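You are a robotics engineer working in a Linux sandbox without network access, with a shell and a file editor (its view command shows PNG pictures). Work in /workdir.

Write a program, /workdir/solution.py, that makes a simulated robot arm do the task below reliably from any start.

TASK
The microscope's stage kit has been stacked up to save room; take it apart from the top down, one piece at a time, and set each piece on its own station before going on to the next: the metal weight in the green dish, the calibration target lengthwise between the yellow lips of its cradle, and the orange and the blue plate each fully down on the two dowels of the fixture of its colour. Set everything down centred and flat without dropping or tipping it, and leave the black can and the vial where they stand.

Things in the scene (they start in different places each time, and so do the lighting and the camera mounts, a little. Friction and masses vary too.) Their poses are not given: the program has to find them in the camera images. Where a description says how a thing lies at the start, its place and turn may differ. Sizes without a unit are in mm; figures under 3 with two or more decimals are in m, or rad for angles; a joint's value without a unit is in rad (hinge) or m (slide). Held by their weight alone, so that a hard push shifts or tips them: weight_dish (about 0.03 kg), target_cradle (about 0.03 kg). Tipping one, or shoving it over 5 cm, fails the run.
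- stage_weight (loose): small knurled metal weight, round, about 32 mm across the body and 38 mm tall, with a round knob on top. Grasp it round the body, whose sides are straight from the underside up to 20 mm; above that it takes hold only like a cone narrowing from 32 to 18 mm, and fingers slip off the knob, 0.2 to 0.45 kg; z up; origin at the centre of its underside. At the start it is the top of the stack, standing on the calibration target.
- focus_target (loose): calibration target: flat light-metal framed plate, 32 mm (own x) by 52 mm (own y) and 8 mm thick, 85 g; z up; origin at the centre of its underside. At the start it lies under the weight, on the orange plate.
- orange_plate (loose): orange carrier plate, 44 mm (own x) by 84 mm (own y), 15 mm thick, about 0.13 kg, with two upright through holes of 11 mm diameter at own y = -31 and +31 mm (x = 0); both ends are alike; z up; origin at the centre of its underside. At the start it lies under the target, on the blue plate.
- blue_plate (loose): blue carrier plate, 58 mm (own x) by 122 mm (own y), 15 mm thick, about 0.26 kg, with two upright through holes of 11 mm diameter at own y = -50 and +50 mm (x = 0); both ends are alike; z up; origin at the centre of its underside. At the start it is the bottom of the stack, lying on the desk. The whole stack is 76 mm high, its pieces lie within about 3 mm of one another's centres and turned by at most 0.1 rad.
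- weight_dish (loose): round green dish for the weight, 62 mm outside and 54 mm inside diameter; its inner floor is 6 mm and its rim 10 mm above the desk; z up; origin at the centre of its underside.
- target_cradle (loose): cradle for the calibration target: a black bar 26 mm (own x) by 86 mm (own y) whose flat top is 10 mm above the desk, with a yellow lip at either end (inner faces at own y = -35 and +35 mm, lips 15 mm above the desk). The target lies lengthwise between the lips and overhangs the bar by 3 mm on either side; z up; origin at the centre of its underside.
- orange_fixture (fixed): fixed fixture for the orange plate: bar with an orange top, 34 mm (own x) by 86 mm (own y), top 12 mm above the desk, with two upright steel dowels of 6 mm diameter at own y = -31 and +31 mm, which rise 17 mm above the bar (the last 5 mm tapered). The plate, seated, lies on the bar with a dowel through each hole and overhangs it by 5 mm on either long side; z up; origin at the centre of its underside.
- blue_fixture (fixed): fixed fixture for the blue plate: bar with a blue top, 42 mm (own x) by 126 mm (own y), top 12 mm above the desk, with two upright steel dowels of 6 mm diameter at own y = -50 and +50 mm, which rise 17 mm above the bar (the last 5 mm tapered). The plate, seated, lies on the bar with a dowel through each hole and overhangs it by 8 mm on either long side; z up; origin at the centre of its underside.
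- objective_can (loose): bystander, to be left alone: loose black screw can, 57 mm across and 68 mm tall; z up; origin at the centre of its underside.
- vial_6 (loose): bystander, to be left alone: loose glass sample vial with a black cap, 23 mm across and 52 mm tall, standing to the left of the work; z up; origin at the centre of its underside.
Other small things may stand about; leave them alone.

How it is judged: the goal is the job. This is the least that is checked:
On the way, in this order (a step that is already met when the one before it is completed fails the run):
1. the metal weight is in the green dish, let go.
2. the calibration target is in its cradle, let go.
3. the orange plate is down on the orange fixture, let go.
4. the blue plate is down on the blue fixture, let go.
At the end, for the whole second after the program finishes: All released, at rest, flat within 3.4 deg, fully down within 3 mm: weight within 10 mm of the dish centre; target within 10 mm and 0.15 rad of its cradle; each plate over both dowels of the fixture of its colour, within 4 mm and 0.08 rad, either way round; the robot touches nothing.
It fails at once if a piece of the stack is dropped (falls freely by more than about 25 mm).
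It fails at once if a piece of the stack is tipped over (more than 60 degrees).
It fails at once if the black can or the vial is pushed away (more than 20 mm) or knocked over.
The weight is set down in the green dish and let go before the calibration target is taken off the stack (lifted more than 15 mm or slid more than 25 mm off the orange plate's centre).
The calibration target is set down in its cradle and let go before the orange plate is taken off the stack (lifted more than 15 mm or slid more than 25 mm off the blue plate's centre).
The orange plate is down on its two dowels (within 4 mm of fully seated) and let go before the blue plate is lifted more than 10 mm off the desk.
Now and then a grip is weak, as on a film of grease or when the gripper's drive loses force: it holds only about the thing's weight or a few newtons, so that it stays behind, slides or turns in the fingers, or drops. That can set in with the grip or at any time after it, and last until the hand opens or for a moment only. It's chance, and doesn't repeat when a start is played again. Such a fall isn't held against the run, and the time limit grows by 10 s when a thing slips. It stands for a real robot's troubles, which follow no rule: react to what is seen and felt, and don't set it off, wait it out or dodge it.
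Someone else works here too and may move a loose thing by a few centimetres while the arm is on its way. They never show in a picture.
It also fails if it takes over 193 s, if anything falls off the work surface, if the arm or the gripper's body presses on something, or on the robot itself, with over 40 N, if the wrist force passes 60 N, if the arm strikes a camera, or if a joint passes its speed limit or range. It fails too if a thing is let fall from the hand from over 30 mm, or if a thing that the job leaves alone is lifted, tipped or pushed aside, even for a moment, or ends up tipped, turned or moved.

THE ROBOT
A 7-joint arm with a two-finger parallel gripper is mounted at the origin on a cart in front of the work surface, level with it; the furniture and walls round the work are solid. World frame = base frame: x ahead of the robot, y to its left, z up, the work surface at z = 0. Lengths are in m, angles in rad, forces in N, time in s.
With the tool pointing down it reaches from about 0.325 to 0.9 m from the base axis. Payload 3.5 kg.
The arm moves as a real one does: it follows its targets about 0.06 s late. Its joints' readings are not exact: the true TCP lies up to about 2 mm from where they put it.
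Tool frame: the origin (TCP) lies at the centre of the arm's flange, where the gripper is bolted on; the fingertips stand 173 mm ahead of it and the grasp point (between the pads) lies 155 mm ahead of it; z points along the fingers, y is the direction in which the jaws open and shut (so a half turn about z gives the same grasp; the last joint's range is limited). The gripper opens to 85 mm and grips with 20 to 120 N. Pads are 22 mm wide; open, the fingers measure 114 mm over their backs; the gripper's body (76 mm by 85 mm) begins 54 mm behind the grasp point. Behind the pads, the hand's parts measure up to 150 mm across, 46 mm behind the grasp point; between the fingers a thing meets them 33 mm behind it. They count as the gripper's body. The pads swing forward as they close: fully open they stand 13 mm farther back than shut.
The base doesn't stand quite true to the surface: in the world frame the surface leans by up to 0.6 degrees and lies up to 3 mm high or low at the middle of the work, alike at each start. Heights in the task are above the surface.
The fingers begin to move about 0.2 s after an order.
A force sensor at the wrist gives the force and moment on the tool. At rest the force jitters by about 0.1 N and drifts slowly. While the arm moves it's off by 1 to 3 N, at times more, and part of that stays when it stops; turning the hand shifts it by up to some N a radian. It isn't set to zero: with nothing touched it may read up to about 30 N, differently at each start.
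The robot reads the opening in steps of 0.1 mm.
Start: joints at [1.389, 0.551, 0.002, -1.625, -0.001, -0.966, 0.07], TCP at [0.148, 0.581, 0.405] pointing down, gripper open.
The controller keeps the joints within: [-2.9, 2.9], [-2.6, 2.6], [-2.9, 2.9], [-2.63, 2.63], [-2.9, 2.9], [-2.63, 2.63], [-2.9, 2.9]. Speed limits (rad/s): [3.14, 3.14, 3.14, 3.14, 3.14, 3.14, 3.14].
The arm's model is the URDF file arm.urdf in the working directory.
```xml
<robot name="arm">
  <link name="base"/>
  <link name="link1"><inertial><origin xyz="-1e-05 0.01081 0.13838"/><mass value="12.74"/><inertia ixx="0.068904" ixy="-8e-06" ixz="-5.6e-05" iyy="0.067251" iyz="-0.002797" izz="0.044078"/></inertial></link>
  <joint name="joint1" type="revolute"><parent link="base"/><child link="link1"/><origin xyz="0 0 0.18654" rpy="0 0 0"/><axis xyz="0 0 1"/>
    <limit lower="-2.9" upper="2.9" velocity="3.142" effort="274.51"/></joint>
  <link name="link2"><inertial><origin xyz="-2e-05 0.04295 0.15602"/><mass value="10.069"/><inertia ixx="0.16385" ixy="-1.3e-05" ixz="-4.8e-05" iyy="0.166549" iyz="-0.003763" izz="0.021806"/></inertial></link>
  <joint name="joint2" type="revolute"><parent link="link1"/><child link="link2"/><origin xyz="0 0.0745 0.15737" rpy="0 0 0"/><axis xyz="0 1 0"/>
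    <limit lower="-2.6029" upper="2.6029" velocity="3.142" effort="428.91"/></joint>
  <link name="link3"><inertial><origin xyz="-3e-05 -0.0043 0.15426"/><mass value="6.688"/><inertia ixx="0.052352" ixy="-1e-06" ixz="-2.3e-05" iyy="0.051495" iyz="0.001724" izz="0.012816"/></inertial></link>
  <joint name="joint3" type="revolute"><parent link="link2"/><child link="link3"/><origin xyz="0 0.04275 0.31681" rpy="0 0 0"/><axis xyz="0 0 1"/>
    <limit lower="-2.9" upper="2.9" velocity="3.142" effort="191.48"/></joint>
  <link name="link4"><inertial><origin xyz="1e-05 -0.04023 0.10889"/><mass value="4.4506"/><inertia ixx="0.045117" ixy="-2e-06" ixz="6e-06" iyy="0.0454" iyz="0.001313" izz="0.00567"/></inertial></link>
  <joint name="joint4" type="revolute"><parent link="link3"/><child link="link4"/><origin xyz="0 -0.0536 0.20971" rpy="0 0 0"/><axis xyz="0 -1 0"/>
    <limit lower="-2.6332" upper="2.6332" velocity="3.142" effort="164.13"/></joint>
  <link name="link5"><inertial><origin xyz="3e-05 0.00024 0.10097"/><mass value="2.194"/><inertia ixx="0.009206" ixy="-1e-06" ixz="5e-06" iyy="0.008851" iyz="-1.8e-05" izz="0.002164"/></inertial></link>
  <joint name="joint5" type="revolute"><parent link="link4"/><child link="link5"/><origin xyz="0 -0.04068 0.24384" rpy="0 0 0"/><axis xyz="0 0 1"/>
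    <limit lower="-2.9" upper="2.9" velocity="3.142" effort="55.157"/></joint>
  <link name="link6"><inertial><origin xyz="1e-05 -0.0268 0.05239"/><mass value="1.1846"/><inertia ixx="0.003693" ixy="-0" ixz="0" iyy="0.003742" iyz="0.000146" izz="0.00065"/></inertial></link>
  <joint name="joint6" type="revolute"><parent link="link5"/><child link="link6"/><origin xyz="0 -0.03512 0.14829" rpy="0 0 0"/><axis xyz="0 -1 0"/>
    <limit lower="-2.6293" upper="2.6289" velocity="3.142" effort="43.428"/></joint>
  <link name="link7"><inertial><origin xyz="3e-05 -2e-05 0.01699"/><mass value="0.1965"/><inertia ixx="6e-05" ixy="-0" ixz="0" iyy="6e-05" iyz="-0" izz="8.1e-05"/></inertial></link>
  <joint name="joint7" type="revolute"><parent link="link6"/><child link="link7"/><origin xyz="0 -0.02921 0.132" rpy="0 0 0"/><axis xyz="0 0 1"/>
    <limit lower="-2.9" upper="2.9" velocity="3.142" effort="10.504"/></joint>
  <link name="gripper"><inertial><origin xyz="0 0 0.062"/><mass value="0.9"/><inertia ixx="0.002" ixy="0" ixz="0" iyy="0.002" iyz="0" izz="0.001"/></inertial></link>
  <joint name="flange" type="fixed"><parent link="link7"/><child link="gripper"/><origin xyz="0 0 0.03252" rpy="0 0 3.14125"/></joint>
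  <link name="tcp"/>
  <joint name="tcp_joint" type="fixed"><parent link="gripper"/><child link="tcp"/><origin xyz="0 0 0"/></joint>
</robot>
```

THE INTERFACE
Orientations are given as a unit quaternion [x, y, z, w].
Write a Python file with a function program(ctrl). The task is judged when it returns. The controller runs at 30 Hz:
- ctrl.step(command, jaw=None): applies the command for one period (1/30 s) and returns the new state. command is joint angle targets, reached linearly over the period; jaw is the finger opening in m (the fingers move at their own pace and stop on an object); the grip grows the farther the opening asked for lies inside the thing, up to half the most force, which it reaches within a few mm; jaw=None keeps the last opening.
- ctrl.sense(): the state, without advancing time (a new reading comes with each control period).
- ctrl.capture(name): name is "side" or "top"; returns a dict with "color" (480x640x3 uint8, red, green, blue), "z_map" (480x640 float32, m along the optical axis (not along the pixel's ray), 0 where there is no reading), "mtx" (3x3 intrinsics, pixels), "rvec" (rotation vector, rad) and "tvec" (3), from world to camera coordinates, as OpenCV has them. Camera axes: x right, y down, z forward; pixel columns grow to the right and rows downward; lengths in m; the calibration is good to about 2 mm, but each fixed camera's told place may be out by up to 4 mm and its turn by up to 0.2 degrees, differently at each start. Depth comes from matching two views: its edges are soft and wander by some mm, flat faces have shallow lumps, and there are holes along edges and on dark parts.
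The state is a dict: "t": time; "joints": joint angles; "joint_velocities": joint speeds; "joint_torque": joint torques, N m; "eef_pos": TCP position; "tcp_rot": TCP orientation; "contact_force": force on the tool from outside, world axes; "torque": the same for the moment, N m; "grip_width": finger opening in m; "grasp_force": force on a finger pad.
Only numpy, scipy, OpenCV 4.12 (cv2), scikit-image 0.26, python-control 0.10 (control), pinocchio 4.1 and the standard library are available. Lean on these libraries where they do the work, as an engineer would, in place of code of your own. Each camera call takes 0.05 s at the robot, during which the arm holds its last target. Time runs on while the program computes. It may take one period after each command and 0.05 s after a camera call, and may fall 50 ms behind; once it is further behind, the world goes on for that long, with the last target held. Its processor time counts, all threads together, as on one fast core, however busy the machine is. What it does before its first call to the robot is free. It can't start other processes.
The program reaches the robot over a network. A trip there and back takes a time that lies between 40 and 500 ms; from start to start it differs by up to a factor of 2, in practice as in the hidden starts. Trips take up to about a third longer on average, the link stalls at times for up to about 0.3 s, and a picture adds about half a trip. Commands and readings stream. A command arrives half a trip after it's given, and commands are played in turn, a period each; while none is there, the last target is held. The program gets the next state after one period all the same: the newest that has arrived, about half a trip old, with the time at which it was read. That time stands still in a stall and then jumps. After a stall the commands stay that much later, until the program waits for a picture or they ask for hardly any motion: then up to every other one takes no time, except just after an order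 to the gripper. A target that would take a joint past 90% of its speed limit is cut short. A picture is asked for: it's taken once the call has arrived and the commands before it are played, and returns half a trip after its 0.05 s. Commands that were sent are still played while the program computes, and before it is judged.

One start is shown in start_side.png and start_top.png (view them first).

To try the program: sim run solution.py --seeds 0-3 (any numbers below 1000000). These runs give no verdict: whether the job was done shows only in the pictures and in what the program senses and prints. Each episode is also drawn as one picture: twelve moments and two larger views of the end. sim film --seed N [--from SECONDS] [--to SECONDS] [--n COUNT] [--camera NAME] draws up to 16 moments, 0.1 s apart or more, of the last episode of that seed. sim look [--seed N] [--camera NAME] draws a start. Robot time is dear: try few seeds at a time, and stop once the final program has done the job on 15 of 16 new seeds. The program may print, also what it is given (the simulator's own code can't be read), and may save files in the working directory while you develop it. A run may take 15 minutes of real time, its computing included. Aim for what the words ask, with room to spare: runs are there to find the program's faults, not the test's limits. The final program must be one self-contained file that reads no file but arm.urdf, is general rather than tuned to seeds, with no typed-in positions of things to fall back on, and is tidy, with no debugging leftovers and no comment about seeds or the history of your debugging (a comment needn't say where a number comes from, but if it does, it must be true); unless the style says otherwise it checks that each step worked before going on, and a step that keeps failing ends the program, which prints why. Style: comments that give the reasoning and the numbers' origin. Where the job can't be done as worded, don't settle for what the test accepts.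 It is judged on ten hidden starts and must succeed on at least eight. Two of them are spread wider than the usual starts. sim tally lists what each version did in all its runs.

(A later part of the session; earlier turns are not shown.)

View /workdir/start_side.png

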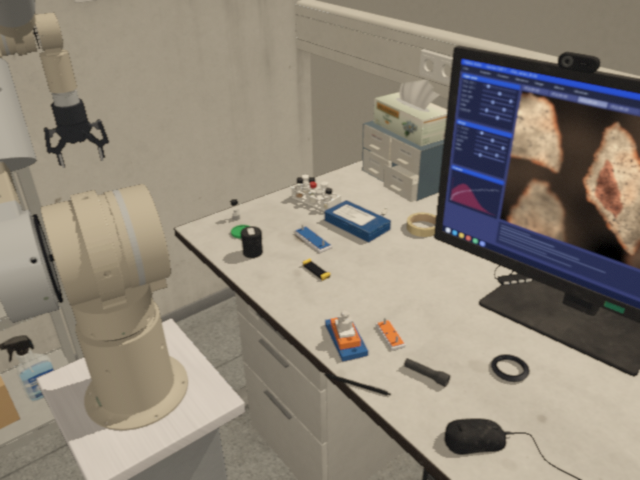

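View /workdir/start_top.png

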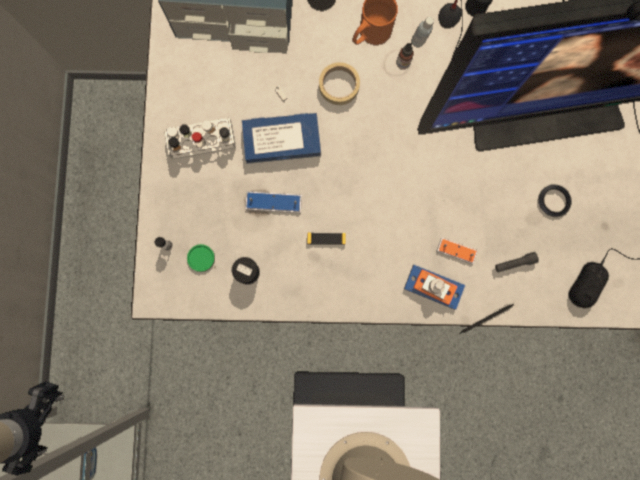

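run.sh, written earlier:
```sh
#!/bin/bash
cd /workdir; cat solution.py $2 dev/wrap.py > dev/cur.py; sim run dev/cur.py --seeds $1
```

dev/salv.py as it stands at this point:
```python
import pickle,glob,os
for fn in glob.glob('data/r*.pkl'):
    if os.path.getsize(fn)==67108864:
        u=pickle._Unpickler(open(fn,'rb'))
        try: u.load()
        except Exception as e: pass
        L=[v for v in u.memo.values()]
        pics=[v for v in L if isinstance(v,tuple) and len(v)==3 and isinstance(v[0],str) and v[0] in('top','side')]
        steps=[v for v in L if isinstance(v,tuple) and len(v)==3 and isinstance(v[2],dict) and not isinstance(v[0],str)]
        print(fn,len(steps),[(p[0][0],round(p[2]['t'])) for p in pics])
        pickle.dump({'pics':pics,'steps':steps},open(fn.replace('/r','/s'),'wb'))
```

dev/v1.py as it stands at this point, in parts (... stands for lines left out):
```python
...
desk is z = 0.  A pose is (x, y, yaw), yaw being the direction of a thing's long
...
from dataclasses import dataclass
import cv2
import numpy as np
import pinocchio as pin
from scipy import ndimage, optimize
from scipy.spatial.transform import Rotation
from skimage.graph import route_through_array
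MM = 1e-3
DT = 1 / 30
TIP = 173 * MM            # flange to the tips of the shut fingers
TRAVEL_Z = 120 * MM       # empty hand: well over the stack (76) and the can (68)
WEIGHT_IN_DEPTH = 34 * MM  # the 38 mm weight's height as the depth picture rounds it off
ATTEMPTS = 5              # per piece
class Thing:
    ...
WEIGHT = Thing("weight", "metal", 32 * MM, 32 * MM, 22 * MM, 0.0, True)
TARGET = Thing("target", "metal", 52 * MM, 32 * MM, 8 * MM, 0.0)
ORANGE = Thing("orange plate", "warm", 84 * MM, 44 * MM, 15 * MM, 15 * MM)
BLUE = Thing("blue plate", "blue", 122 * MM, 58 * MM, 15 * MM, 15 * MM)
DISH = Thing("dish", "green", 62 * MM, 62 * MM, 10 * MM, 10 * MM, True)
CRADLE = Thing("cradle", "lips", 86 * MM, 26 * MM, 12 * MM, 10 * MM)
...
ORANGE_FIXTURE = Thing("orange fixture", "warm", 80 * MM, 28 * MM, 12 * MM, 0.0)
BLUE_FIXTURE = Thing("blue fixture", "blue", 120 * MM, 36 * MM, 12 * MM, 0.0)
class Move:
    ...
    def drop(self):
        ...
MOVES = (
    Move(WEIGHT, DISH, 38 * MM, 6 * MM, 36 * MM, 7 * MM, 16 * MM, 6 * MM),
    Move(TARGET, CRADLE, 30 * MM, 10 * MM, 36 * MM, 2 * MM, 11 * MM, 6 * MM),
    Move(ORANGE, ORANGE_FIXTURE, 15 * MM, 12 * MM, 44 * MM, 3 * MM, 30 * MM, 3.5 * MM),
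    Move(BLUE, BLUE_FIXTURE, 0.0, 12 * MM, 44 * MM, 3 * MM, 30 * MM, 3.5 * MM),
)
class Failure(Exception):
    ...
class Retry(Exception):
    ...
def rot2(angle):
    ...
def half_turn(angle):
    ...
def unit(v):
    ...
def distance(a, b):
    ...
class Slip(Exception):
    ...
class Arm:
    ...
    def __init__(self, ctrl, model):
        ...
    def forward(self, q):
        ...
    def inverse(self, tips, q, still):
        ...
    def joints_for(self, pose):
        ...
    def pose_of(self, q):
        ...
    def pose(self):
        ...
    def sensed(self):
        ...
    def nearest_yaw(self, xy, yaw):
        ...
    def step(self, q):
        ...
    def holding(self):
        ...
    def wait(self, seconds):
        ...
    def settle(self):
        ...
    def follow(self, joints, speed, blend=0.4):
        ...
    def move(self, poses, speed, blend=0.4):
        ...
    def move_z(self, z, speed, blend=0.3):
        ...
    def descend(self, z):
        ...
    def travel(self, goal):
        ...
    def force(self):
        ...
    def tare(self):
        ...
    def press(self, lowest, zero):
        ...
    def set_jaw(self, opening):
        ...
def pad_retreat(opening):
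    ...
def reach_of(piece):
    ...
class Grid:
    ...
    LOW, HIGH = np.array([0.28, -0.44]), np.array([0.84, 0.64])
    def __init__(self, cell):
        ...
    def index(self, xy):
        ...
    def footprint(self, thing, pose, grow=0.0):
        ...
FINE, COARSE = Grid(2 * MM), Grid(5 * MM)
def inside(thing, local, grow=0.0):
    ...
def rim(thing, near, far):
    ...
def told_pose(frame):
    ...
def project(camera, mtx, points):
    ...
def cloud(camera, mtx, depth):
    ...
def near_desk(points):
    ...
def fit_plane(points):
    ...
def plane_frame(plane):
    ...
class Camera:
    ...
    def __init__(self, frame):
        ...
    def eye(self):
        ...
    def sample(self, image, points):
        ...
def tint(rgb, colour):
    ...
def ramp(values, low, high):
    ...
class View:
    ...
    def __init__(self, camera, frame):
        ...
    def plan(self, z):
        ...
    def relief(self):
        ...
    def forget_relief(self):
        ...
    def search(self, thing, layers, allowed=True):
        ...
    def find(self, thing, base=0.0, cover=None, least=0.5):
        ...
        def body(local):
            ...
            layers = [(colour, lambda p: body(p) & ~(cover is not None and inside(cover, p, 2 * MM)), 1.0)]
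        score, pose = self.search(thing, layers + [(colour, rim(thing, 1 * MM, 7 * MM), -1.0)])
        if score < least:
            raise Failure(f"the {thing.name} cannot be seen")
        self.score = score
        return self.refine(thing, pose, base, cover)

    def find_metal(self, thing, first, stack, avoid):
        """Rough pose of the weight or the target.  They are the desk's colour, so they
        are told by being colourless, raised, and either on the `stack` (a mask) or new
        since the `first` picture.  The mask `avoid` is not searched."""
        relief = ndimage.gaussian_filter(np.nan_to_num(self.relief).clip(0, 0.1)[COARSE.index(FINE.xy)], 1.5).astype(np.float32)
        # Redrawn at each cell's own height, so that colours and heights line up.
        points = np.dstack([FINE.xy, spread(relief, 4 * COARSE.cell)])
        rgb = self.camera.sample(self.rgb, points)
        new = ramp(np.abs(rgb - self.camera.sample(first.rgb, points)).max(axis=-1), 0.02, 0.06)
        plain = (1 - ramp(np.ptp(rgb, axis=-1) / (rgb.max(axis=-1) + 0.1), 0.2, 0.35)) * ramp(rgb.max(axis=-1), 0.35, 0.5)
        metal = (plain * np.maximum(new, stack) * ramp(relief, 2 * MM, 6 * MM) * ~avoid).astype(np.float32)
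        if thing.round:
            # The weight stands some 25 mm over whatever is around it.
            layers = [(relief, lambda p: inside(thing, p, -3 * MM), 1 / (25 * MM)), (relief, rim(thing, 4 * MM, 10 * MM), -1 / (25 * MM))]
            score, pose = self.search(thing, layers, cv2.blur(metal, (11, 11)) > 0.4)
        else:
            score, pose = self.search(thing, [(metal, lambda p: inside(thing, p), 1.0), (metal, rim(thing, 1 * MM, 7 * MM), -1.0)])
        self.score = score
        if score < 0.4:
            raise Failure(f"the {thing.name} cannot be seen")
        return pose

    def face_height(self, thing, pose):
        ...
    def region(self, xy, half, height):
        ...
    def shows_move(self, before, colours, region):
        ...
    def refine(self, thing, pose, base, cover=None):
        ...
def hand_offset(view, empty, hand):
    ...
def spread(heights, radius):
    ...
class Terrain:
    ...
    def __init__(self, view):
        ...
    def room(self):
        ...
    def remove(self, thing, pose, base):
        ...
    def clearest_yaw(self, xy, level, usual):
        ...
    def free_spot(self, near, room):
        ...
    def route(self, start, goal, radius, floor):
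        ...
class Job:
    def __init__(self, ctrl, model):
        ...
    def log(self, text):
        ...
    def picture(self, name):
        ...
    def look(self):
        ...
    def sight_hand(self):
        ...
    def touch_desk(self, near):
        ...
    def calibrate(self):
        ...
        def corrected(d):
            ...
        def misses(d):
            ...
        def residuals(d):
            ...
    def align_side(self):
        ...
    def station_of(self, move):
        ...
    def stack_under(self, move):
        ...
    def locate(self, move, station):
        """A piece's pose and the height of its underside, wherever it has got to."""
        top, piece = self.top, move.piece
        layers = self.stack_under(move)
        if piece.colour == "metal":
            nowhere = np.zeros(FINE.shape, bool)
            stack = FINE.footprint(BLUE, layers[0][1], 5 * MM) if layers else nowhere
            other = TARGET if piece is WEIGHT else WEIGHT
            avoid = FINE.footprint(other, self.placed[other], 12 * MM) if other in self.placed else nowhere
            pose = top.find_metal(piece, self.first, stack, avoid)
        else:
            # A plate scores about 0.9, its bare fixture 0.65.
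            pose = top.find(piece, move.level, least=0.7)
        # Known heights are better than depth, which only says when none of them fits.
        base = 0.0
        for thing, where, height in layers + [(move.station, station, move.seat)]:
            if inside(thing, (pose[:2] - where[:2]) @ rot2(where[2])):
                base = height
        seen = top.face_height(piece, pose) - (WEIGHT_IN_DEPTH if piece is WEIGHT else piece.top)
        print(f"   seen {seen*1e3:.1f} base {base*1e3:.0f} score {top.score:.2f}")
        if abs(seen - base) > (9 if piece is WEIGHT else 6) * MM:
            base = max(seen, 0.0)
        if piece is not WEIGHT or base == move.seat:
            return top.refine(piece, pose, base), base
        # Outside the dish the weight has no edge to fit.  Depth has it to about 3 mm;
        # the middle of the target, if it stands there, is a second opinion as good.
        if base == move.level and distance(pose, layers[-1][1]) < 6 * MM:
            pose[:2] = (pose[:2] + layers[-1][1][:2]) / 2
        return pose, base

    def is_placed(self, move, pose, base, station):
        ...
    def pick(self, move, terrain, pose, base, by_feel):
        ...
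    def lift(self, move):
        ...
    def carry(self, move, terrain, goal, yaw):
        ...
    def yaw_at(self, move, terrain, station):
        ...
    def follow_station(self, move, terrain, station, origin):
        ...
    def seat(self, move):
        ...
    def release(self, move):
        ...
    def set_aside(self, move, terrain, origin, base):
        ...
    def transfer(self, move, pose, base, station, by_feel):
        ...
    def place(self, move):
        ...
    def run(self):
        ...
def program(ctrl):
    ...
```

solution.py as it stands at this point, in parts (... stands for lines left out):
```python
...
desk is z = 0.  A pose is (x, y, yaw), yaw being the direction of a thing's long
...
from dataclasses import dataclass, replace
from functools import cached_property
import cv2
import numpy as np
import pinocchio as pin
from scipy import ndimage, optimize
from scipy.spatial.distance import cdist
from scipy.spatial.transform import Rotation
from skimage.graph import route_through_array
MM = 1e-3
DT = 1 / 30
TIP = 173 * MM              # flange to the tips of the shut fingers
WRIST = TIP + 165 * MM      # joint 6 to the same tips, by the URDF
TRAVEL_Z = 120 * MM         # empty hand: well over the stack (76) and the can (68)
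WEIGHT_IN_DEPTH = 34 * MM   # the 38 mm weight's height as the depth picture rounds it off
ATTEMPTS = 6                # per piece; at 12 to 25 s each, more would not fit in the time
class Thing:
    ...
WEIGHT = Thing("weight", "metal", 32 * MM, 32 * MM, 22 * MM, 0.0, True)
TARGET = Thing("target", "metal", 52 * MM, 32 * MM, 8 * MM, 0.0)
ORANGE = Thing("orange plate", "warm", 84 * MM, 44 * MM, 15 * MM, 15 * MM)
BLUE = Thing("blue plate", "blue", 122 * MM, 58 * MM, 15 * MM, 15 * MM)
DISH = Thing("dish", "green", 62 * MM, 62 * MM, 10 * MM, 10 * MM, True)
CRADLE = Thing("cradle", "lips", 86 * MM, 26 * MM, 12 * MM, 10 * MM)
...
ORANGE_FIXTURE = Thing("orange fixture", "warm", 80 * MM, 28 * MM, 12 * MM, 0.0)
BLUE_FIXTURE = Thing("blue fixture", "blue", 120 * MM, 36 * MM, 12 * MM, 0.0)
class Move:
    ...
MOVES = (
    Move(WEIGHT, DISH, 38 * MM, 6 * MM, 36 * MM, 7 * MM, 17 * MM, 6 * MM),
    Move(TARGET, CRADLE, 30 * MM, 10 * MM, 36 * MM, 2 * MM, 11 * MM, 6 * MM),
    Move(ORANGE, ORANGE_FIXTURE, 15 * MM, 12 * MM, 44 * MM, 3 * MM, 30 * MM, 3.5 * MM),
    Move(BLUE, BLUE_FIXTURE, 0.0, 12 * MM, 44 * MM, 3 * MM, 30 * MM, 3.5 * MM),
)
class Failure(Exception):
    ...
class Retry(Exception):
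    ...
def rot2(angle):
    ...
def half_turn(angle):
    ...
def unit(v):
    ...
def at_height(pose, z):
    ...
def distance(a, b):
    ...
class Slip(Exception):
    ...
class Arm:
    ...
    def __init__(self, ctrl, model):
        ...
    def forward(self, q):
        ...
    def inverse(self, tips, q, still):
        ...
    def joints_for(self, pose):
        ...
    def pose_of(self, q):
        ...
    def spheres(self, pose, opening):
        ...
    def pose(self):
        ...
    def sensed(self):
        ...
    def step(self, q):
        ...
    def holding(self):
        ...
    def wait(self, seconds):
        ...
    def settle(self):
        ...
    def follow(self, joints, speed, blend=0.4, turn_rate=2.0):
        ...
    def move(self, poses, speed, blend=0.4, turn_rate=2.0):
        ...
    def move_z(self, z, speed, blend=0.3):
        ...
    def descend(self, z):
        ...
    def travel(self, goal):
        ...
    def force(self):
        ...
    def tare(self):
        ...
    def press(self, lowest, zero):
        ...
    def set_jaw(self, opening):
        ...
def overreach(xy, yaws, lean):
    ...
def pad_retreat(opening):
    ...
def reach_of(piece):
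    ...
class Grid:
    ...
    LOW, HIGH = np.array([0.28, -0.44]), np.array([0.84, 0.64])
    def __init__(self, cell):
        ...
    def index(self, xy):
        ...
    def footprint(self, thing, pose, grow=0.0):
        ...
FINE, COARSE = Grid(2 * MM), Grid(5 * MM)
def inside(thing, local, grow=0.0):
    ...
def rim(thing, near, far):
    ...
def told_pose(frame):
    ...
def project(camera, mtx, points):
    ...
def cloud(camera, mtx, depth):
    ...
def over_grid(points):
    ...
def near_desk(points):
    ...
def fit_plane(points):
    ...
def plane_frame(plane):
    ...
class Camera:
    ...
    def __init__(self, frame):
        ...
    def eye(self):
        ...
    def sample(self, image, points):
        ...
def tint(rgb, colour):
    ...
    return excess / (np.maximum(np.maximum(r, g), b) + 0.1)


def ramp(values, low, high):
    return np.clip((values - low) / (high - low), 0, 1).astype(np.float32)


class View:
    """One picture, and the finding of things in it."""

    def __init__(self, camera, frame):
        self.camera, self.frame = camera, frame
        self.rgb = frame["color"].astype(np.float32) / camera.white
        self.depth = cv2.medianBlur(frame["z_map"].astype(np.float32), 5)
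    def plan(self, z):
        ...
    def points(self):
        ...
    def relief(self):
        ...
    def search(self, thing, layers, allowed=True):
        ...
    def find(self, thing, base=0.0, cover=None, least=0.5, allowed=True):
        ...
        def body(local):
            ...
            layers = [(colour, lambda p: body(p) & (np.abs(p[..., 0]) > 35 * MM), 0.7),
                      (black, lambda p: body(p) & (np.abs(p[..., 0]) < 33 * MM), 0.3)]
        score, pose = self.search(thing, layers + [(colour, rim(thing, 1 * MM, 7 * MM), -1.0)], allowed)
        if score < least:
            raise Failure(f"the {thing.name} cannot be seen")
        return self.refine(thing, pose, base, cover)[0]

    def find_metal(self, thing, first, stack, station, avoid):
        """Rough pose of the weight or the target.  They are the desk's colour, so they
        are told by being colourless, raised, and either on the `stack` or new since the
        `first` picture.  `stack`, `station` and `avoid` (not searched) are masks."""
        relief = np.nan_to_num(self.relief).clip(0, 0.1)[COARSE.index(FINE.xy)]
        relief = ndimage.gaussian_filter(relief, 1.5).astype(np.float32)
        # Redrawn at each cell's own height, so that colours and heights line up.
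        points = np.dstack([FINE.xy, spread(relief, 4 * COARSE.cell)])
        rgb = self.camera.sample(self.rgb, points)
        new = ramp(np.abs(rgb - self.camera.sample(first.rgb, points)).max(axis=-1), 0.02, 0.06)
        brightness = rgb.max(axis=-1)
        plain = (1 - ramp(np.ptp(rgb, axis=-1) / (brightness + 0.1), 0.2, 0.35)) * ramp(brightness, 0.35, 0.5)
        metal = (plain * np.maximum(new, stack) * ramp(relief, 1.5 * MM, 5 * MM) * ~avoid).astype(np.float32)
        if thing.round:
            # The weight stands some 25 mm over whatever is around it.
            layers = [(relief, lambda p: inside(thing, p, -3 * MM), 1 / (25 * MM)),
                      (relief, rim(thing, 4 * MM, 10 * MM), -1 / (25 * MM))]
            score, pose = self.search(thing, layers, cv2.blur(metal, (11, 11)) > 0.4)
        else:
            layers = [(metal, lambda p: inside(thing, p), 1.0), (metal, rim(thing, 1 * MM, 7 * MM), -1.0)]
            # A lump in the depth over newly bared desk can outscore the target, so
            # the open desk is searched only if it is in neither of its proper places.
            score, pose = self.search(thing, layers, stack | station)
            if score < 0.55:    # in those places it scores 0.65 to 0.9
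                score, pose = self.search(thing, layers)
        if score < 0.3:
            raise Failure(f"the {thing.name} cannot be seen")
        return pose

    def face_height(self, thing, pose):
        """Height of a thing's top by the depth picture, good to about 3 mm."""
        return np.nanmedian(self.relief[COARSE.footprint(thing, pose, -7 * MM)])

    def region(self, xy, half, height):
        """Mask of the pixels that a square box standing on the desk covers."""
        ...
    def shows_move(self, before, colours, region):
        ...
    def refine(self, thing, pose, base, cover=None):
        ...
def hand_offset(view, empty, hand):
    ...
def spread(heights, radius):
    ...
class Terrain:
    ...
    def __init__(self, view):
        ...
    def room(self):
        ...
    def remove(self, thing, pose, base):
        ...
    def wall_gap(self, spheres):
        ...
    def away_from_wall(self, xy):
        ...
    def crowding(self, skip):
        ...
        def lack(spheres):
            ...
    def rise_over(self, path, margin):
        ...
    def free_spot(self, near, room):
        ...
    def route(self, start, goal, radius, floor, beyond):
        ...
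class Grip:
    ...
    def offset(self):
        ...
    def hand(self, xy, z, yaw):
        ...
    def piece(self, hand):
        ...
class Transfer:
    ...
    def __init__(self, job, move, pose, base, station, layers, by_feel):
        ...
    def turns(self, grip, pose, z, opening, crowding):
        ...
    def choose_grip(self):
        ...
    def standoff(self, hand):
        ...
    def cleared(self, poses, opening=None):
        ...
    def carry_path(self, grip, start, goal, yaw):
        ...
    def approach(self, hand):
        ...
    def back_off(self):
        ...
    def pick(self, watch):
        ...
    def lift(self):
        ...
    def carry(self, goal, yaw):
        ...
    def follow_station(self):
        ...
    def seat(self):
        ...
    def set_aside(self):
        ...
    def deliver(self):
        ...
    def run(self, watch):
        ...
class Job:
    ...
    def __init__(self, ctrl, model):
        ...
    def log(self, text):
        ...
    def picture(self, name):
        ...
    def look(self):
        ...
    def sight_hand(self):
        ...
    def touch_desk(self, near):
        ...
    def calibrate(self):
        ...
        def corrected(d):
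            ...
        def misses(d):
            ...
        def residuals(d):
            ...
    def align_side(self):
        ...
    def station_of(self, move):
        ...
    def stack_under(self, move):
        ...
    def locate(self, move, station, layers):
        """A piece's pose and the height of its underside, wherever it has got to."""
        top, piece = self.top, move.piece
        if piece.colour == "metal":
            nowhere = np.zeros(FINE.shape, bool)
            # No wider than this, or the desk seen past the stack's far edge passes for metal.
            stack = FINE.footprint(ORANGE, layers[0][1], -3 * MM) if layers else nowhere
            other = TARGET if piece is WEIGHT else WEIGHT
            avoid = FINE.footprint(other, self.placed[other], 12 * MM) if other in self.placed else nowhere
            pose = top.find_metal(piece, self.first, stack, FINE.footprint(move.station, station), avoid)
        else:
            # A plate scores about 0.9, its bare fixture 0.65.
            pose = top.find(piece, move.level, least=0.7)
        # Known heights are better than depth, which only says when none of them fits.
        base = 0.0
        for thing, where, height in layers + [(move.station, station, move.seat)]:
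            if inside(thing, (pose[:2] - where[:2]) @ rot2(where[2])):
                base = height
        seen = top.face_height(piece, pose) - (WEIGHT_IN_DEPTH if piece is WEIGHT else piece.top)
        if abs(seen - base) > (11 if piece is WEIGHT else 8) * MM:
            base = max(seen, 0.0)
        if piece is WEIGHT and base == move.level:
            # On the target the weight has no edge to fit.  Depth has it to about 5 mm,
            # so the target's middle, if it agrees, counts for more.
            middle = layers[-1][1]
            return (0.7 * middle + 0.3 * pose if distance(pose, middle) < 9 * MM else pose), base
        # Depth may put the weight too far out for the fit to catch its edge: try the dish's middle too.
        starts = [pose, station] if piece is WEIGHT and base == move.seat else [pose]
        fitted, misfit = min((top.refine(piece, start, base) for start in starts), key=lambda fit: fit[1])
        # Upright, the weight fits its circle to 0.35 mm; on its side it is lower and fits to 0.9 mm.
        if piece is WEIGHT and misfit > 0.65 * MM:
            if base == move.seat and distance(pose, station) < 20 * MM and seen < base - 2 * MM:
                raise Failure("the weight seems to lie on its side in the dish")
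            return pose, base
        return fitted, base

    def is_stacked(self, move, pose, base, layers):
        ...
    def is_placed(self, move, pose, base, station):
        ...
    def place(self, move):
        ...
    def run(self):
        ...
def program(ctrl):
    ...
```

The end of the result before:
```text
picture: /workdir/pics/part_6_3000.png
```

```bash
cd /workdir && dev/run.sh 3000 dev/tb.py
```

```text
seed 3000: ran (123.7 s, 10.46 s of it while the program computed)
  peaks (forces smoothed over 0.04 s; joint_speed as a share of its limit): {'wrist_N': 21.47, 'joint_speed': 0.65}; upsets: ['weight_dish was moved 17 mm at 4.6 s']
  printed:
      21.3 s  camera fitted to the hand within 0.3 mm
       locate weight [0.4337 0.1717 0.5042] 0.038 station [ 0.4869 -0.0682  0.    ]
       grip 0.0 0.0 (np.float64(0.37690629724349733), np.float64(0.38444904547919423))
       locate weight [ 0.488  -0.0678  0.    ] 0.006 station [ 0.4869 -0.0682  0.    ]
      40.2 s  the weight is in place, 1.2 mm off centre
       locate target [0.4337 0.1706 0.7201] 0.03 station [0.4425 0.0407 1.8041]
       grip 0.0 0.0 (np.float64(0.7200796193225907), np.float64(1.804113900379308))
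       locate target [0.4309 0.0485 0.2359] 0.01 station [0.4423 0.0407 1.8023]
       grip 0.0 0.0 (np.float64(0.23587076431294518), np.float64(-1.339295427433654))
      60.6 s  target: the fingers met something on the way down
       locate target [0.4428 0.0407 1.8084] 0.01 station [0.4423 0.0407 1.8032]
      63.3 s  the target is in place, 0.6 mm off centre
       locate orange plate [0.4328 0.1721 0.67  ] 0.015 station [0.5254 0.3976 1.8423]
       grip 0.0 0.0 (np.float64(0.6700428232651587), np.float64(1.8423471151843458))
       locate orange plate [0.525  0.3984 1.8436] 0.012 station [0.5254 0.3976 1.8423]
      83.2 s  the orange plate is in place, 0.9 mm off centre
       locate blue plate [0.4324 0.1739 0.6946] 0.0 station [ 0.6009 -0.0925  1.3591]
       grip 0.0 0.0 (np.float64(0.6945967670055602), np.float64(1.3590911926876785))
       locate blue plate [ 0.6014 -0.0922  1.3595] 0.012 station [ 0.6009 -0.0925  1.3591]
     103.2 s  the blue plate is in place, 0.6 mm off centre
       locate weight [ 0.4882 -0.0678  0.    ] 0.006 station [ 0.4868 -0.0682  0.    ]
     103.2 s  the weight is in place, 1.4 mm off centre
       locate target [0.4313 0.0483 0.2766] 0.01 station [0.4427 0.0408 1.8014]
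       grip 0.0 0.0 (np.float64(0.27664722370595696), np.float64(1.8013744595498382))
     108.5 s  target: the fingers met something on the way down
       locate target [0.4313 0.0483 0.2684] 0.01 station [0.4422 0.0407 1.808 ]
       grip 0.0 0.0 (np.float64(1.8392166994820043), np.float64(1.839216699482006))
     117.9 s  target: the fingers closed to 45 mm
       locate target [0.4405 0.0392 1.8726] 0.01 station [0.4423 0.0407 1.8148]
     121.2 s  the target is in place, 2.3 mm off centre
       locate orange plate [0.525  0.3984 1.8435] 0.012 station [0.5254 0.3976 1.8423]
     121.2 s  the orange plate is in place, 0.9 mm off centre
     121.2 s  done
    record 1411
seed 3000 drawn, picture: /workdir/pics/film_63_3000.png
1 run
```

```bash
cd /workdir && cat > dev/b7.py <<'E'
import sys,pickle,glob
sys.path.insert(0,'/workdir')
from solution import *
S=View.search;last={}
def search(self,thing,layers,allowed=True):
    r=S(self,thing,layers,allowed);last['im']=layers[0][0];last['r']=r;return r
View.search=search
ims=[]
for fn in sorted(glob.glob('data/r*.pkl')):
    try:
        r=pickle.load(open(fn,'rb'));P=r['pics']
        if r['job'] is None: continue
        try:P=P+pickle.load(open(fn.replace('/r','/x'),'rb'))
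        except Exception:pass
        c=Camera(P[0][1]);c.pose=pin.SE3(r['job'][0])
    except Exception as e: continue
    tops=[k for k,p in enumerate(P) if p[0]=='top']
    if len(tops)<11: continue
    first=View(c,P[tops[7]][1]);top=View(c,P[tops[-3 if '1411' in fn else -1]][1])
    d=top.find(DISH,cover=WEIGHT);cr=top.find(CRADLE,cover=TARGET)
    z=np.zeros(FINE.shape,bool)
    p=top.find_metal(TARGET,first,z,FINE.footprint(CRADLE,cr),FINE.footprint(WEIGHT,d,12*MM))
    i,j=FINE.index(cr)
    pl=top.plan(.018);b=pl.max(-1)
    print(fn,'%.2f'%last['r'][0],'%.1f'%(distance(p,cr)/MM),'target brightness',np.percentile(b[FINE.footprint(TARGET,cr,-3*MM)],[5,25,50]).round(2))
    ims.append(np.hstack([np.dstack([last['im'][i-30:i+30,j-30:j+30]*255]*3),(pl[i-30:i+30,j-30:j+30,::-1]*200).clip(0,255)]))
ims+=[ims[0]*0]*(18-len(ims))
cv2.imwrite('dev/o.png',cv2.resize((np.vstack([np.hstack(ims[i:i+3]) for i in range(0,18,3)])).astype(np.uint8),None,fx=3,fy=3,interpolation=cv2.INTER_NEAREST))
E
python dev/b7.py
```

View /workdir/dev/o.png

```text
data/r1411.pkl 0.64 13.0 target brightness [1.   1.11 1.22]
data/r1644.pkl 0.66 1.6 target brightness [1.   1.11 1.31]
data/r1876.pkl 0.69 2.8 target brightness [0.98 1.1  1.17]
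data/r2209.pkl 0.76 1.6 target brightness [0.95 1.08 1.15]
data/r2647.pkl 0.72 1.2 target brightness [0.96 1.08 1.19]
data/r3219.pkl 0.66 2.4 target brightness [0.96 1.05 1.07]
data/r3890.pkl 0.79 1.7 target brightness [0.92 1.02 1.13]
data/r5415.pkl 0.69 0.5 target brightness [0.94 1.06 1.1 ]
data/r5454.pkl 0.67 1.5 target brightness [0.96 1.08 1.22]
data/r5481.pkl 0.77 1.2 target brightness [0.99 1.1  1.25]
data/r5569.pkl 0.75 0.3 target brightness [0.95 1.1  1.25]
data/r6.pkl 0.65 6.3 target brightness [0.95 1.09 1.24]
data/r6437.pkl 0.76 2.2 target brightness [0.95 1.07 1.13]
data/r7338.pkl 0.78 2.1 target brightness [0.93 1.05 1.15]
data/r7858.pkl 0.76 1.1 target brightness [0.98 1.1  1.21]
data/r8989.pkl 0.74 2.1 target brightness [0.97 1.09 1.13]
```

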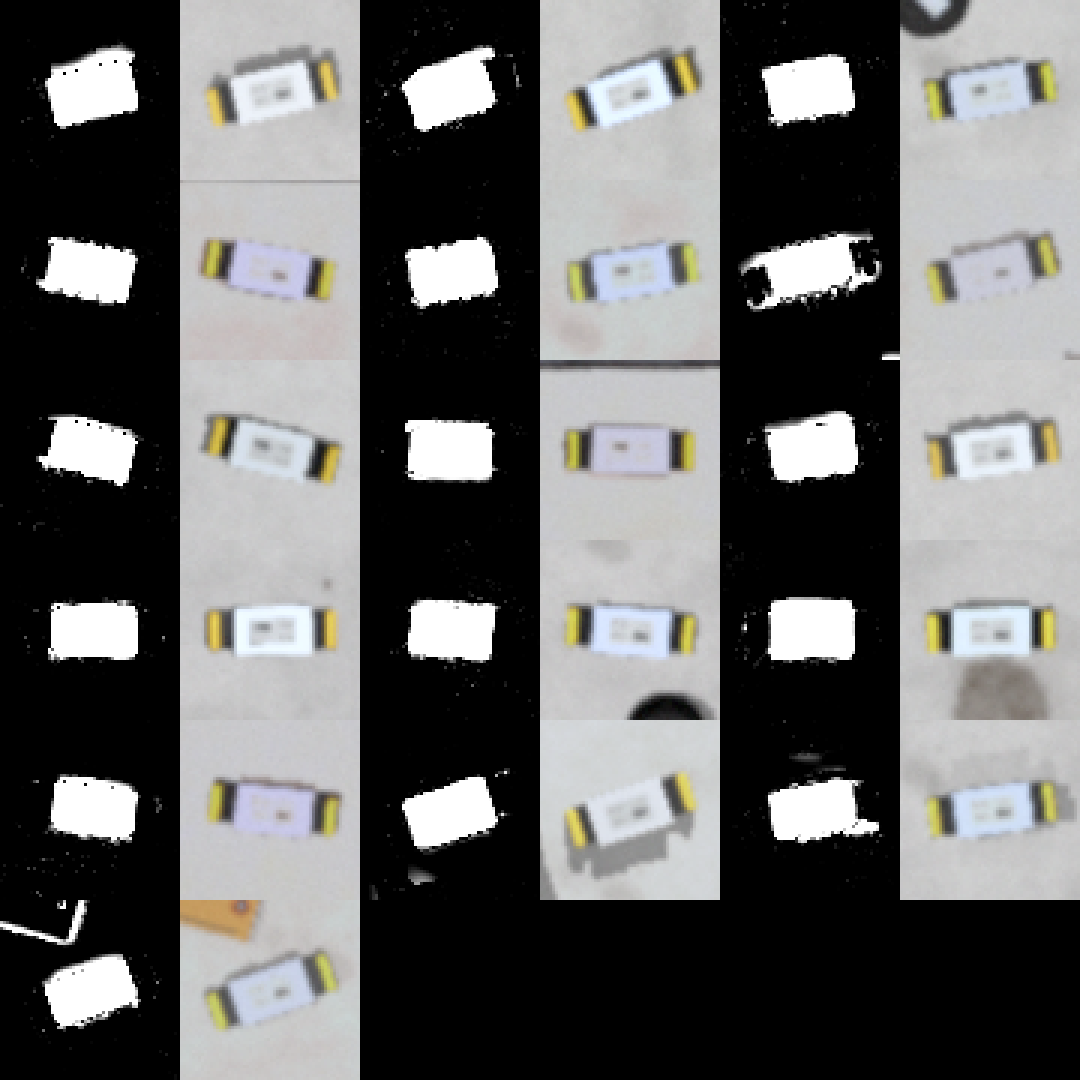

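```bash
cd /workdir && python - <<'E'
s=open('solution.py').read()
def rep(a,b):
    global s
    assert s.count(a)==1,a
    s=s.replace(a,b)
rep('''    def find_metal(self, thing, first, stack, station, avoid):
        """Rough pose of the weight or the target.  They are the desk's colour, so they
        are told by being colourless, raised, and either on the `stack` or new since the
        `first` picture.  `stack`, `station` and `avoid` (not searched) are masks."""''','''    def find_metal(self, thing, first, stack, avoid):
        """Rough pose of the weight or the target.  They are the desk's colour, so they
        are told by being colourless, raised, and either on the `stack` (a mask) or new
        since the `first` picture.  The mask `avoid` is not searched."""''')
rep('''        brightness = rgb.max(axis=-1)
        plain = (1 - ramp(np.ptp(rgb, axis=-1) / (brightness + 0.1), 0.2, 0.35)) * ramp(brightness, 0.35, 0.5)
        metal = (plain * np.maximum''','''        metal = (plain(rgb) * np.maximum''')
rep('''            layers = [(metal, lambda p: inside(thing, p), 1.0), (metal, rim(thing, 1 * MM, 7 * MM), -1.0)]
            # A lump in the depth over newly bared desk can outscore the target, so
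            # the open desk is searched only if it is in neither of its proper places.
            score, pose = self.search(thing, layers, stack | station)
            if score < 0.55:    # in those places it scores 0.65 to 0.9
                score, pose = self.search(thing, layers)
''','''            # Its shadow is new and colourless too, but has only some 0.7 of the desk's brightness.
            metal *= ramp(rgb.max(axis=-1), 0.5, 0.95)
            layers = [(metal, lambda p: inside(thing, p), 1.0), (metal, rim(thing, 1 * MM, 7 * MM), -0.6)]
            score, pose = self.search(thing, layers)
''')
rep("self.first, stack, FINE.footprint(move.station, station), avoid)","self.first, stack, avoid)")
rep('''class View:''','''def plain(rgb):
    """1 for grey and white, 0 for paint and black."""
    brightness = rgb.max(axis=-1)
    return (1 - ramp(np.ptp(rgb, axis=-1) / (brightness + 0.1), 0.2, 0.35)) * ramp(brightness, 0.35, 0.5)


class View:''')
rep('''    def face_height(self''','''    def target_on(self, support, base):
        """The target's pose if it lies squarely on the orange plate or the cradle at the
        pose `support`, else None: neither paint nor black may show within its outline."""
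        pose = self.refine(TARGET, support, base)[0]
        within = FINE.footprint(TARGET, pose, -2 * MM)
        if distance(pose, support) < 7 * MM and plain(self.plan(base + TARGET.top))[within].mean() > 0.97:
            return pose
        return None

    def face_height(self''')
rep('''        top, piece = self.top, move.piece
        if piece.colour == "metal":''','''        top, piece = self.top, move.piece
        if piece is TARGET:
            # Its two proper places show it far more surely than a search of the desk does.
            for _, support, base in layers[-1:] + [(move.station, station, move.seat)]:
                pose = top.target_on(support, base)
                if pose is not None:
                    return pose, base
        if piece.colour == "metal":''')
open('solution.py','w').write(s)
E
cat > dev/b8.py <<'E'
import sys,pickle,glob
sys.path.insert(0,'/workdir')
from solution import *
S=View.search;last={}
def search(self,thing,layers,allowed=True):
    r=S(self,thing,layers,allowed);last['r']=r;return r
View.search=search
def frac(top,sup,base):
    p=top.refine(TARGET,sup,base)[0];return p,plain(top.plan(base+.008))[FINE.footprint(TARGET,p,-2*MM)].mean()
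for fn in sorted(glob.glob('data/r*.pkl')):
    try:
        r=pickle.load(open(fn,'rb'));P=r['pics']
        if r['job'] is None: continue
        try:P=P+pickle.load(open(fn.replace('/r','/x'),'rb'))
        except Exception:pass
        c=Camera(P[0][1]);c.pose=pin.SE3(r['job'][0])
    except Exception as e: continue
    tops=[k for k,p in enumerate(P) if p[0]=='top']
    if len(tops)<9: continue
    first=View(c,P[0][1]);o0=first.find(ORANGE,15*MM,cover=TARGET)
    for k in tops[8:]:
        top=View(c,P[k][1])
        try:
            d=top.find(DISH,cover=WEIGHT);cr=top.find(CRADLE,cover=TARGET)
        except Failure: continue
        try:
            o=top.find(ORANGE,15*MM,cover=TARGET,allowed=np.linalg.norm(FINE.xy-o0[:2],axis=-1)<.02);po,fo=frac(top,o,.03)
        except Failure:o=None;fo=-1
        pc,fc=frac(top,cr,.01)
        try:
            p=top.find_metal(TARGET,first,FINE.footprint(ORANGE,o,-3*MM) if o is not None else np.zeros(FINE.shape,bool),FINE.footprint(WEIGHT,d,12*MM))
        except Failure: p=np.zeros(3)
        ref=po if fo>.9 else pc
        print(fn[5:10],k,'stack %.3f cradle %.3f | blind score %.2f off %.1f turn %.2f'%(fo,fc,last['r'][0],distance(p,ref)/MM,half_turn(p[2]-ref[2])))
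E
python dev/b8.py
```

```text
r1411 12 stack 1.000 cradle 0.406 | blind score 0.95 off 0.7 turn 0.07
r1411 16 stack 0.012 cradle 1.000 | blind score 0.89 off 1.4 turn 0.02
r1411 19 stack 0.007 cradle 1.000 | blind score 0.90 off 1.3 turn 0.02
r1411 22 stack -1.000 cradle 1.000 | blind score 0.88 off 1.3 turn 0.02
r1411 25 stack -1.000 cradle 1.000 | blind score 0.89 off 1.3 turn 0.02
r1411 28 stack -1.000 cradle 1.000 | blind score 0.89 off 1.3 turn 0.02
r1411 31 stack -1.000 cradle 1.000 | blind score 0.88 off 1.7 turn -0.04
r1644 11 stack 1.000 cradle 0.209 | blind score 0.86 off 1.1 turn 0.04
r1644 14 stack 1.000 cradle 0.190 | blind score 0.85 off 1.3 turn 0.04
r1644 18 stack 1.000 cradle 0.201 | blind score 0.94 off 1.1 turn 0.04
r1644 22 stack 0.004 cradle 1.000 | blind score 0.87 off 1.0 turn 0.06
r1644 25 stack -1.000 cradle 1.000 | blind score 0.87 off 1.2 turn 0.05
r1644 28 stack -1.000 cradle 1.000 | blind score 0.85 off 0.9 turn -0.08
r1876 12 stack 1.000 cradle 0.234 | blind score 0.90 off 0.4 turn -0.03
r1876 16 stack 0.005 cradle 1.000 | blind score 0.86 off 1.1 turn -0.06
r1876 19 stack -1.000 cradle 1.000 | blind score 0.86 off 1.1 turn -0.06
r1876 22 stack -1.000 cradle 1.000 | blind score 0.85 off 1.1 turn -0.06
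r2209 14 stack 0.006 cradle 1.000 | blind score 0.88 off 1.4 turn 0.07
r2209 17 stack -1.000 cradle 1.000 | blind score 0.89 off 1.7 turn 0.07
r2209 20 stack -1.000 cradle 1.000 | blind score 0.87 off 1.5 turn 0.07
r2647 12 stack 1.000 cradle 0.537 | blind score 0.92 off 0.9 turn -0.02
r2647 16 stack 0.023 cradle 1.000 | blind score 0.86 off 1.5 turn -0.05
r2647 19 stack -1.000 cradle 1.000 | blind score 0.86 off 1.5 turn -0.04
r2647 22 stack -1.000 cradle 1.000 | blind score 0.85 off 1.5 turn -0.04
r3219 12 stack 1.000 cradle 0.565 | blind score 0.93 off 1.2 turn -0.06
r3219 15 stack 0.010 cradle 0.429 | blind score 0.62 off 39.3 turn -0.01
r3219 18 stack 0.016 cradle 0.434 | blind score 0.57 off 42.0 turn -0.06
r3219 22 stack 0.001 cradle 0.540 | blind score 0.73 off 76.3 turn 0.14
r3219 26 stack 0.016 cradle 1.000 | blind score 0.83 off 2.5 turn 0.01
r3219 29 stack -1.000 cradle 1.000 | blind score 0.83 off 2.4 turn 0.02
r3219 32 stack -1.000 cradle 1.000 | blind score 0.83 off 2.4 turn 0.02
r3219 35 stack -1.000 cradle 1.000 | blind score 0.84 off 2.5 turn 0.02
r3219 38 stack -1.000 cradle 1.000 | blind score 0.81 off 2.5 turn 0.01
r3890 16 stack 0.000 cradle 1.000 | blind score 0.88 off 2.1 turn -0.02
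r3890 19 stack -1.000 cradle 1.000 | blind score 0.88 off 2.1 turn -0.02
r3890 22 stack -1.000 cradle 1.000 | blind score 0.90 off 0.2 turn -0.01
r5.pk 13 stack 1.000 cradle 0.309 | blind score 0.96 off 0.7 turn 0.01
r5415 11 stack 0.992 cradle 0.195 | blind score 0.75 off 0.6 turn 0.03
r5415 15 stack 1.000 cradle 0.194 | blind score 0.94 off 0.7 turn 0.03
r5415 19 stack 0.012 cradle 1.000 | blind score 0.87 off 0.8 turn 0.02
r5415 22 stack -1.000 cradle 1.000 | blind score 0.85 off 0.8 turn 0.02
r5415 25 stack -1.000 cradle 1.000 | blind score 0.85 off 0.8 turn 0.01
r5454 12 stack 1.000 cradle 0.581 | blind score 0.96 off 0.9 turn 0.06
r5454 16 stack 0.005 cradle 1.000 | blind score 0.90 off 0.8 turn -0.02
r5454 19 stack -1.000 cradle 1.000 | blind score 0.87 off 0.8 turn -0.02
r5454 22 stack -1.000 cradle 1.000 | blind score 0.89 off 0.8 turn -0.02
r5481 16 stack 0.007 cradle 1.000 | blind score 0.90 off 0.7 turn -0.02
r5481 19 stack -1.000 cradle 1.000 | blind score 0.90 off 0.7 turn -0.02
r5481 22 stack -1.000 cradle 1.000 | blind score 0.90 off 0.7 turn -0.02
r5569 12 stack 1.000 cradle 0.186 | blind score 0.95 off 0.4 turn -0.04
r5569 15 stack 0.004 cradle 0.220 | blind score 0.84 off 210.2 turn 0.96
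r5569 18 stack 0.004 cradle 0.386 | blind score 0.85 off 213.5 turn 0.80
r5569 22 stack 0.004 cradle 1.000 | blind score 0.87 off 0.5 turn 0.08
r5569 25 stack -1.000 cradle 1.000 | blind score 0.86 off 0.6 turn 0.08
r5569 28 stack -1.000 cradle 1.000 | blind score 0.87 off 0.5 turn 0.08
r6.pk 14 stack 0.004 cradle 1.000 | blind score 0.88 off 1.7 turn -0.04
r6.pk 18 stack -1.000 cradle 1.000 | blind score 0.87 off 1.6 turn -0.04
r6.pk 22 stack -1.000 cradle 1.000 | blind score 0.87 off 1.6 turn -0.04
r6437 12 stack 1.000 cradle 0.389 | blind score 0.95 off 0.8 turn -0.00
r6437 16 stack 0.013 cradle 1.000 | blind score 0.90 off 0.6 turn -0.03
r6437 19 stack 0.019 cradle 1.000 | blind score 0.92 off 0.6 turn -0.02
r6437 22 stack -1.000 cradle 1.000 | blind score 0.89 off 0.6 turn -0.03
r6437 25 stack -1.000 cradle 1.000 | blind score 0.89 off 0.6 turn -0.03
r7119 12 stack 1.000 cradle 0.439 | blind score 0.95 off 1.0 turn -0.03
r7119 15 stack 1.000 cradle 0.394 | blind score 0.95 off 0.6 turn -0.03
r7338 11 stack 1.000 cradle 0.437 | blind score 0.77 off 1.9 turn -0.10
r7338 15 stack 1.000 cradle 0.448 | blind score 0.74 off 2.6 turn 0.02
r7338 19 stack 0.011 cradle 1.000 | blind score 0.90 off 0.7 turn 0.07
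r7338 22 stack -1.000 cradle 1.000 | blind score 0.89 off 0.7 turn 0.07
r7338 25 stack -1.000 cradle 1.000 | blind score 0.89 off 0.7 turn 0.07
r7338 28 stack -1.000 cradle 1.000 | blind score 0.90 off 0.7 turn -0.06
r7858 12 stack 1.000 cradle 0.227 | blind score 0.94 off 1.0 turn 0.07
r7858 16 stack 0.001 cradle 1.000 | blind score 0.88 off 1.4 turn -0.01
r7858 19 stack -1.000 cradle 1.000 | blind score 0.88 off 1.4 turn -0.01
r7858 22 stack -1.000 cradle 1.000 | blind score 0.88 off 1.3 turn -0.01
r8989 12 stack 1.000 cradle 0.769 | blind score 0.89 off 0.5 turn 0.06
r8989 15 stack 1.000 cradle 0.754 | blind score 0.87 off 0.7 turn -0.04
r8989 19 stack 0.000 cradle 1.000 | blind score 0.82 off 1.4 turn 0.05
r8989 22 stack -1.000 cradle 1.000 | blind score 0.85 off 0.5 turn 0.05
r8989 25 stack -1.000 cradle 1.000 | blind score 0.84 off 0.6 turn -0.08
r8989 28 stack -1.000 cradle 1.000 | blind score 0.88 off 0.5 turn 0.05
```

```bash
cd /workdir && python - <<'E'
s=open('solution.py').read()
def rep(a,b):
    global s
    assert s.count(a)==1,a
    s=s.replace(a,b)
rep('''        within = FINE.footprint(TARGET, pose, -2 * MM)
        if distance(pose, support) < 7 * MM and plain(self.plan(base + TARGET.top))[within].mean() > 0.97:
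            return pose
        return None
''','''        rgb = self.plan(base + TARGET.top)[FINE.footprint(TARGET, pose, -2 * MM)]
        # Of the desk's brightness the lit black bar has up to 0.5, the shaded target 0.8.
        light = plain(rgb) * (rgb.max(axis=-1) > 0.6)
        return pose if distance(pose, support) < 7 * MM and light.mean() > 0.93 else None
''')
open('solution.py','w').write(s)
s=open('dev/b8.py').read()
s=s.replace("return p,plain(top.plan(base+.008))[FINE.footprint(TARGET,p,-2*MM)].mean()","g=top.plan(base+.008)[FINE.footprint(TARGET,p,-2*MM)];return p,(plain(g)*(g.max(-1)>.6)).mean()")
open('dev/b8.py','w').write(s)
E
python dev/b8.py | awk '{print $4; print $6}' | sort -n | uniq -c | tr '\n' ';'
```

```text
     38 -1.000;      4 0.000;      2 0.001;      6 0.004;      1 0.005;      2 0.006;      1 0.007;      1 0.009;      1 0.010;      3 0.013;      1 0.019;      1 0.020;      1 0.092;      1 0.116;      1 0.122;      1 0.125;      1 0.131;      1 0.137;      1 0.142;      2 0.146;      1 0.148;      1 0.152;      1 0.169;      1 0.254;      2 0.259;      1 0.298;      1 0.321;      1 0.329;      1 0.333;      1 0.338;      1 0.345;      1 0.354;      1 0.356;      1 0.364;      1 0.396;      1 0.952;      1 0.973;      1 0.988;      1 0.994;     72 1.000;
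```

```bash
cd /workdir && sed -i 's/light.mean() > 0.93/light.mean() > 0.9/' solution.py && cat > dev/b9.py <<'E'
import sys,pickle,glob
sys.path.insert(0,'/workdir')
from solution import *
S=View.search;last={}
def search(self,thing,layers,allowed=True):
    r=S(self,thing,layers,allowed);last['r']=r;return r
View.search=search
for fn in sorted(glob.glob('data/r*.pkl')):
    try:
        r=pickle.load(open(fn,'rb'));P=r['pics']
        if r['job'] is None: continue
        try:P=P+pickle.load(open(fn.replace('/r','/x'),'rb'))
        except Exception:pass
        c=Camera(P[0][1]);c.pose=pin.SE3(r['job'][0])
    except Exception as e: continue
    tops=[k for k,p in enumerate(P) if p[0]=='top']
    if len(tops)<11: continue
    j=Job.__new__(Job);j.first=View(c,P[0][1]);j.fixtures={};out=''
    for f in (ORANGE_FIXTURE,BLUE_FIXTURE): j.fixtures[f]=j.first.find(f);out+='fx %.2f '%last['r'][0]
    j.top=View(c,P[tops[-1]][1]);j.placed={}
    st={}
    for m in MOVES:
        st[m.piece]=j.station_of(m)
        if m.station not in j.fixtures: out+='st %.2f '%last['r'][0]
    j.placed=dict(st)
    for m in MOVES:
        try:
            p,b=j.locate(m,st[m.piece],[])
            seen=j.top.face_height(m.piece,p)-(WEIGHT_IN_DEPTH if m.piece is WEIGHT else m.piece.top)
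            out+='| %s %d sc %.2f dz %4.1f mf %.2f '%(m.piece.name[:3],j.is_placed(m,p,b,st[m.piece]),last['r'][0],(seen-b)/MM,j.top.refine(m.piece,p,b)[1]/MM)
        except Failure as e: out+='| '+str(e)
    print(fn[5:10],out)
E
python dev/b9.py
```

```text
r1411 fx 0.97 fx 0.91 st 0.91 st 0.96 | wei 1 sc 0.90 dz -2.6 mf 0.27 | tar 1 sc 0.90 dz -1.3 mf 0.21 | ora 1 sc 0.92 dz -1.5 mf 0.16 | blu 1 sc 0.91 dz -1.1 mf 0.14 
r1644 fx 0.98 fx 0.97 st 0.95 st 0.90 | wei 1 sc 0.96 dz  1.5 mf 0.26 | tar 1 sc 0.96 dz  2.2 mf 0.30 | ora 1 sc 0.90 dz  0.4 mf 0.10 | blu 1 sc 0.95 dz  0.6 mf 0.15 
r1876 fx 0.97 fx 0.99 st 0.93 st 0.97 | wei 1 sc 0.90 dz -2.1 mf 0.16 | tar 1 sc 0.90 dz  0.5 mf 0.32 | ora 1 sc 0.92 dz  0.4 mf 0.14 | blu 1 sc 0.94 dz -0.2 mf 0.21 
r2209 fx 0.96 fx 0.98 st 0.95 st 0.92 | wei 1 sc 0.92 dz -1.8 mf 0.18 | tar 1 sc 0.92 dz -0.7 mf 0.53 | ora 1 sc 0.90 dz -1.2 mf 0.14 | blu 1 sc 0.98 dz -0.7 mf 0.14 
r2647 fx 0.95 fx 0.93 st 0.87 st 0.89 | wei 1 sc 0.87 dz -1.2 mf 0.15 | tar 1 sc 0.87 dz -0.6 mf 0.28 | ora 1 sc 0.98 dz  0.6 mf 0.23 | blu 1 sc 0.95 dz -0.6 mf 0.23 
r3219 fx 0.97 fx 0.91 st 0.93 st 0.96 | wei 1 sc 0.90 dz -1.2 mf 0.13 | tar 1 sc 0.90 dz -0.3 mf 0.24 | ora 1 sc 0.96 dz  0.4 mf 0.13 | blu 1 sc 0.94 dz  1.2 mf 0.25 
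r3890 fx 0.96 fx 0.97 st 0.93 st 0.98 | wei 1 sc 0.90 dz -0.8 mf 0.23 | tar 1 sc 0.90 dz  0.1 mf 0.41 | ora 1 sc 0.94 dz -1.8 mf 0.12 | blu 1 sc 0.96 dz  0.3 mf 0.17 
r5415 fx 0.96 fx 0.96 st 0.94 st 1.00 | wei 1 sc 0.93 dz -0.8 mf 0.18 | tar 1 sc 0.93 dz -0.7 mf 0.45 | ora 1 sc 0.96 dz -1.3 mf 0.24 | blu 1 sc 0.96 dz  0.2 mf 0.28 
r5454 fx 0.97 fx 0.95 st 0.87 st 0.95 | wei 1 sc 0.89 dz -1.5 mf 0.25 | tar 1 sc 0.89 dz  0.8 mf 0.28 | ora 1 sc 0.95 dz -1.2 mf 0.23 | blu 1 sc 0.97 dz -0.2 mf 0.24 
r5481 fx 0.96 fx 0.92 st 0.95 st 0.97 | wei 1 sc 0.86 dz -2.3 mf 0.17 | tar 1 sc 0.86 dz  0.4 mf 0.37 | ora 1 sc 0.91 dz -1.1 mf 0.11 | blu 1 sc 0.87 dz  1.0 mf 0.27 
r5569 fx 0.96 fx 0.92 st 0.95 st 0.95 | wei 1 sc 0.91 dz -0.6 mf 0.15 | tar 1 sc 0.91 dz  1.7 mf 0.31 | ora 1 sc 0.92 dz  0.9 mf 0.18 | blu 1 sc 0.94 dz  1.0 mf 0.36 
r6.pk fx 0.94 fx 0.92 st 0.94 st 0.94 | wei 1 sc 0.92 dz  0.8 mf 0.11 | tar 1 sc 0.92 dz  0.0 mf 0.33 | ora 1 sc 0.89 dz -0.4 mf 0.19 | blu 1 sc 0.92 dz -0.9 mf 0.13 
r6437 fx 0.96 fx 0.94 st 0.94 st 0.98 | wei 1 sc 0.93 dz -1.9 mf 0.13 | tar 1 sc 0.93 dz  0.3 mf 0.30 | ora 1 sc 0.93 dz  3.2 mf 0.16 | blu 1 sc 0.96 dz  0.4 mf 0.16 
r7338 fx 0.95 fx 0.93 st 0.83 st 0.91 | wei 1 sc 0.86 dz -2.9 mf 0.35 | tar 1 sc 0.86 dz -0.5 mf 0.14 | ora 1 sc 0.97 dz  0.6 mf 0.21 | blu 1 sc 0.95 dz  0.7 mf 0.19 
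r7858 fx 0.98 fx 0.91 st 0.90 st 0.94 | wei 1 sc 0.87 dz -0.7 mf 0.25 | tar 1 sc 0.87 dz  2.7 mf 0.42 | ora 1 sc 0.94 dz -2.0 mf 0.34 | blu 1 sc 0.86 dz  1.4 mf 0.16 
r8989 fx 0.94 fx 0.98 st 0.91 st 0.86 | wei 1 sc 0.84 dz -5.5 mf 0.15 | tar 1 sc 0.84 dz  0.5 mf 0.32 | ora 1 sc 0.97 dz -0.2 mf 0.17 | blu 1 sc 0.98 dz  0.7 mf 0.25
```

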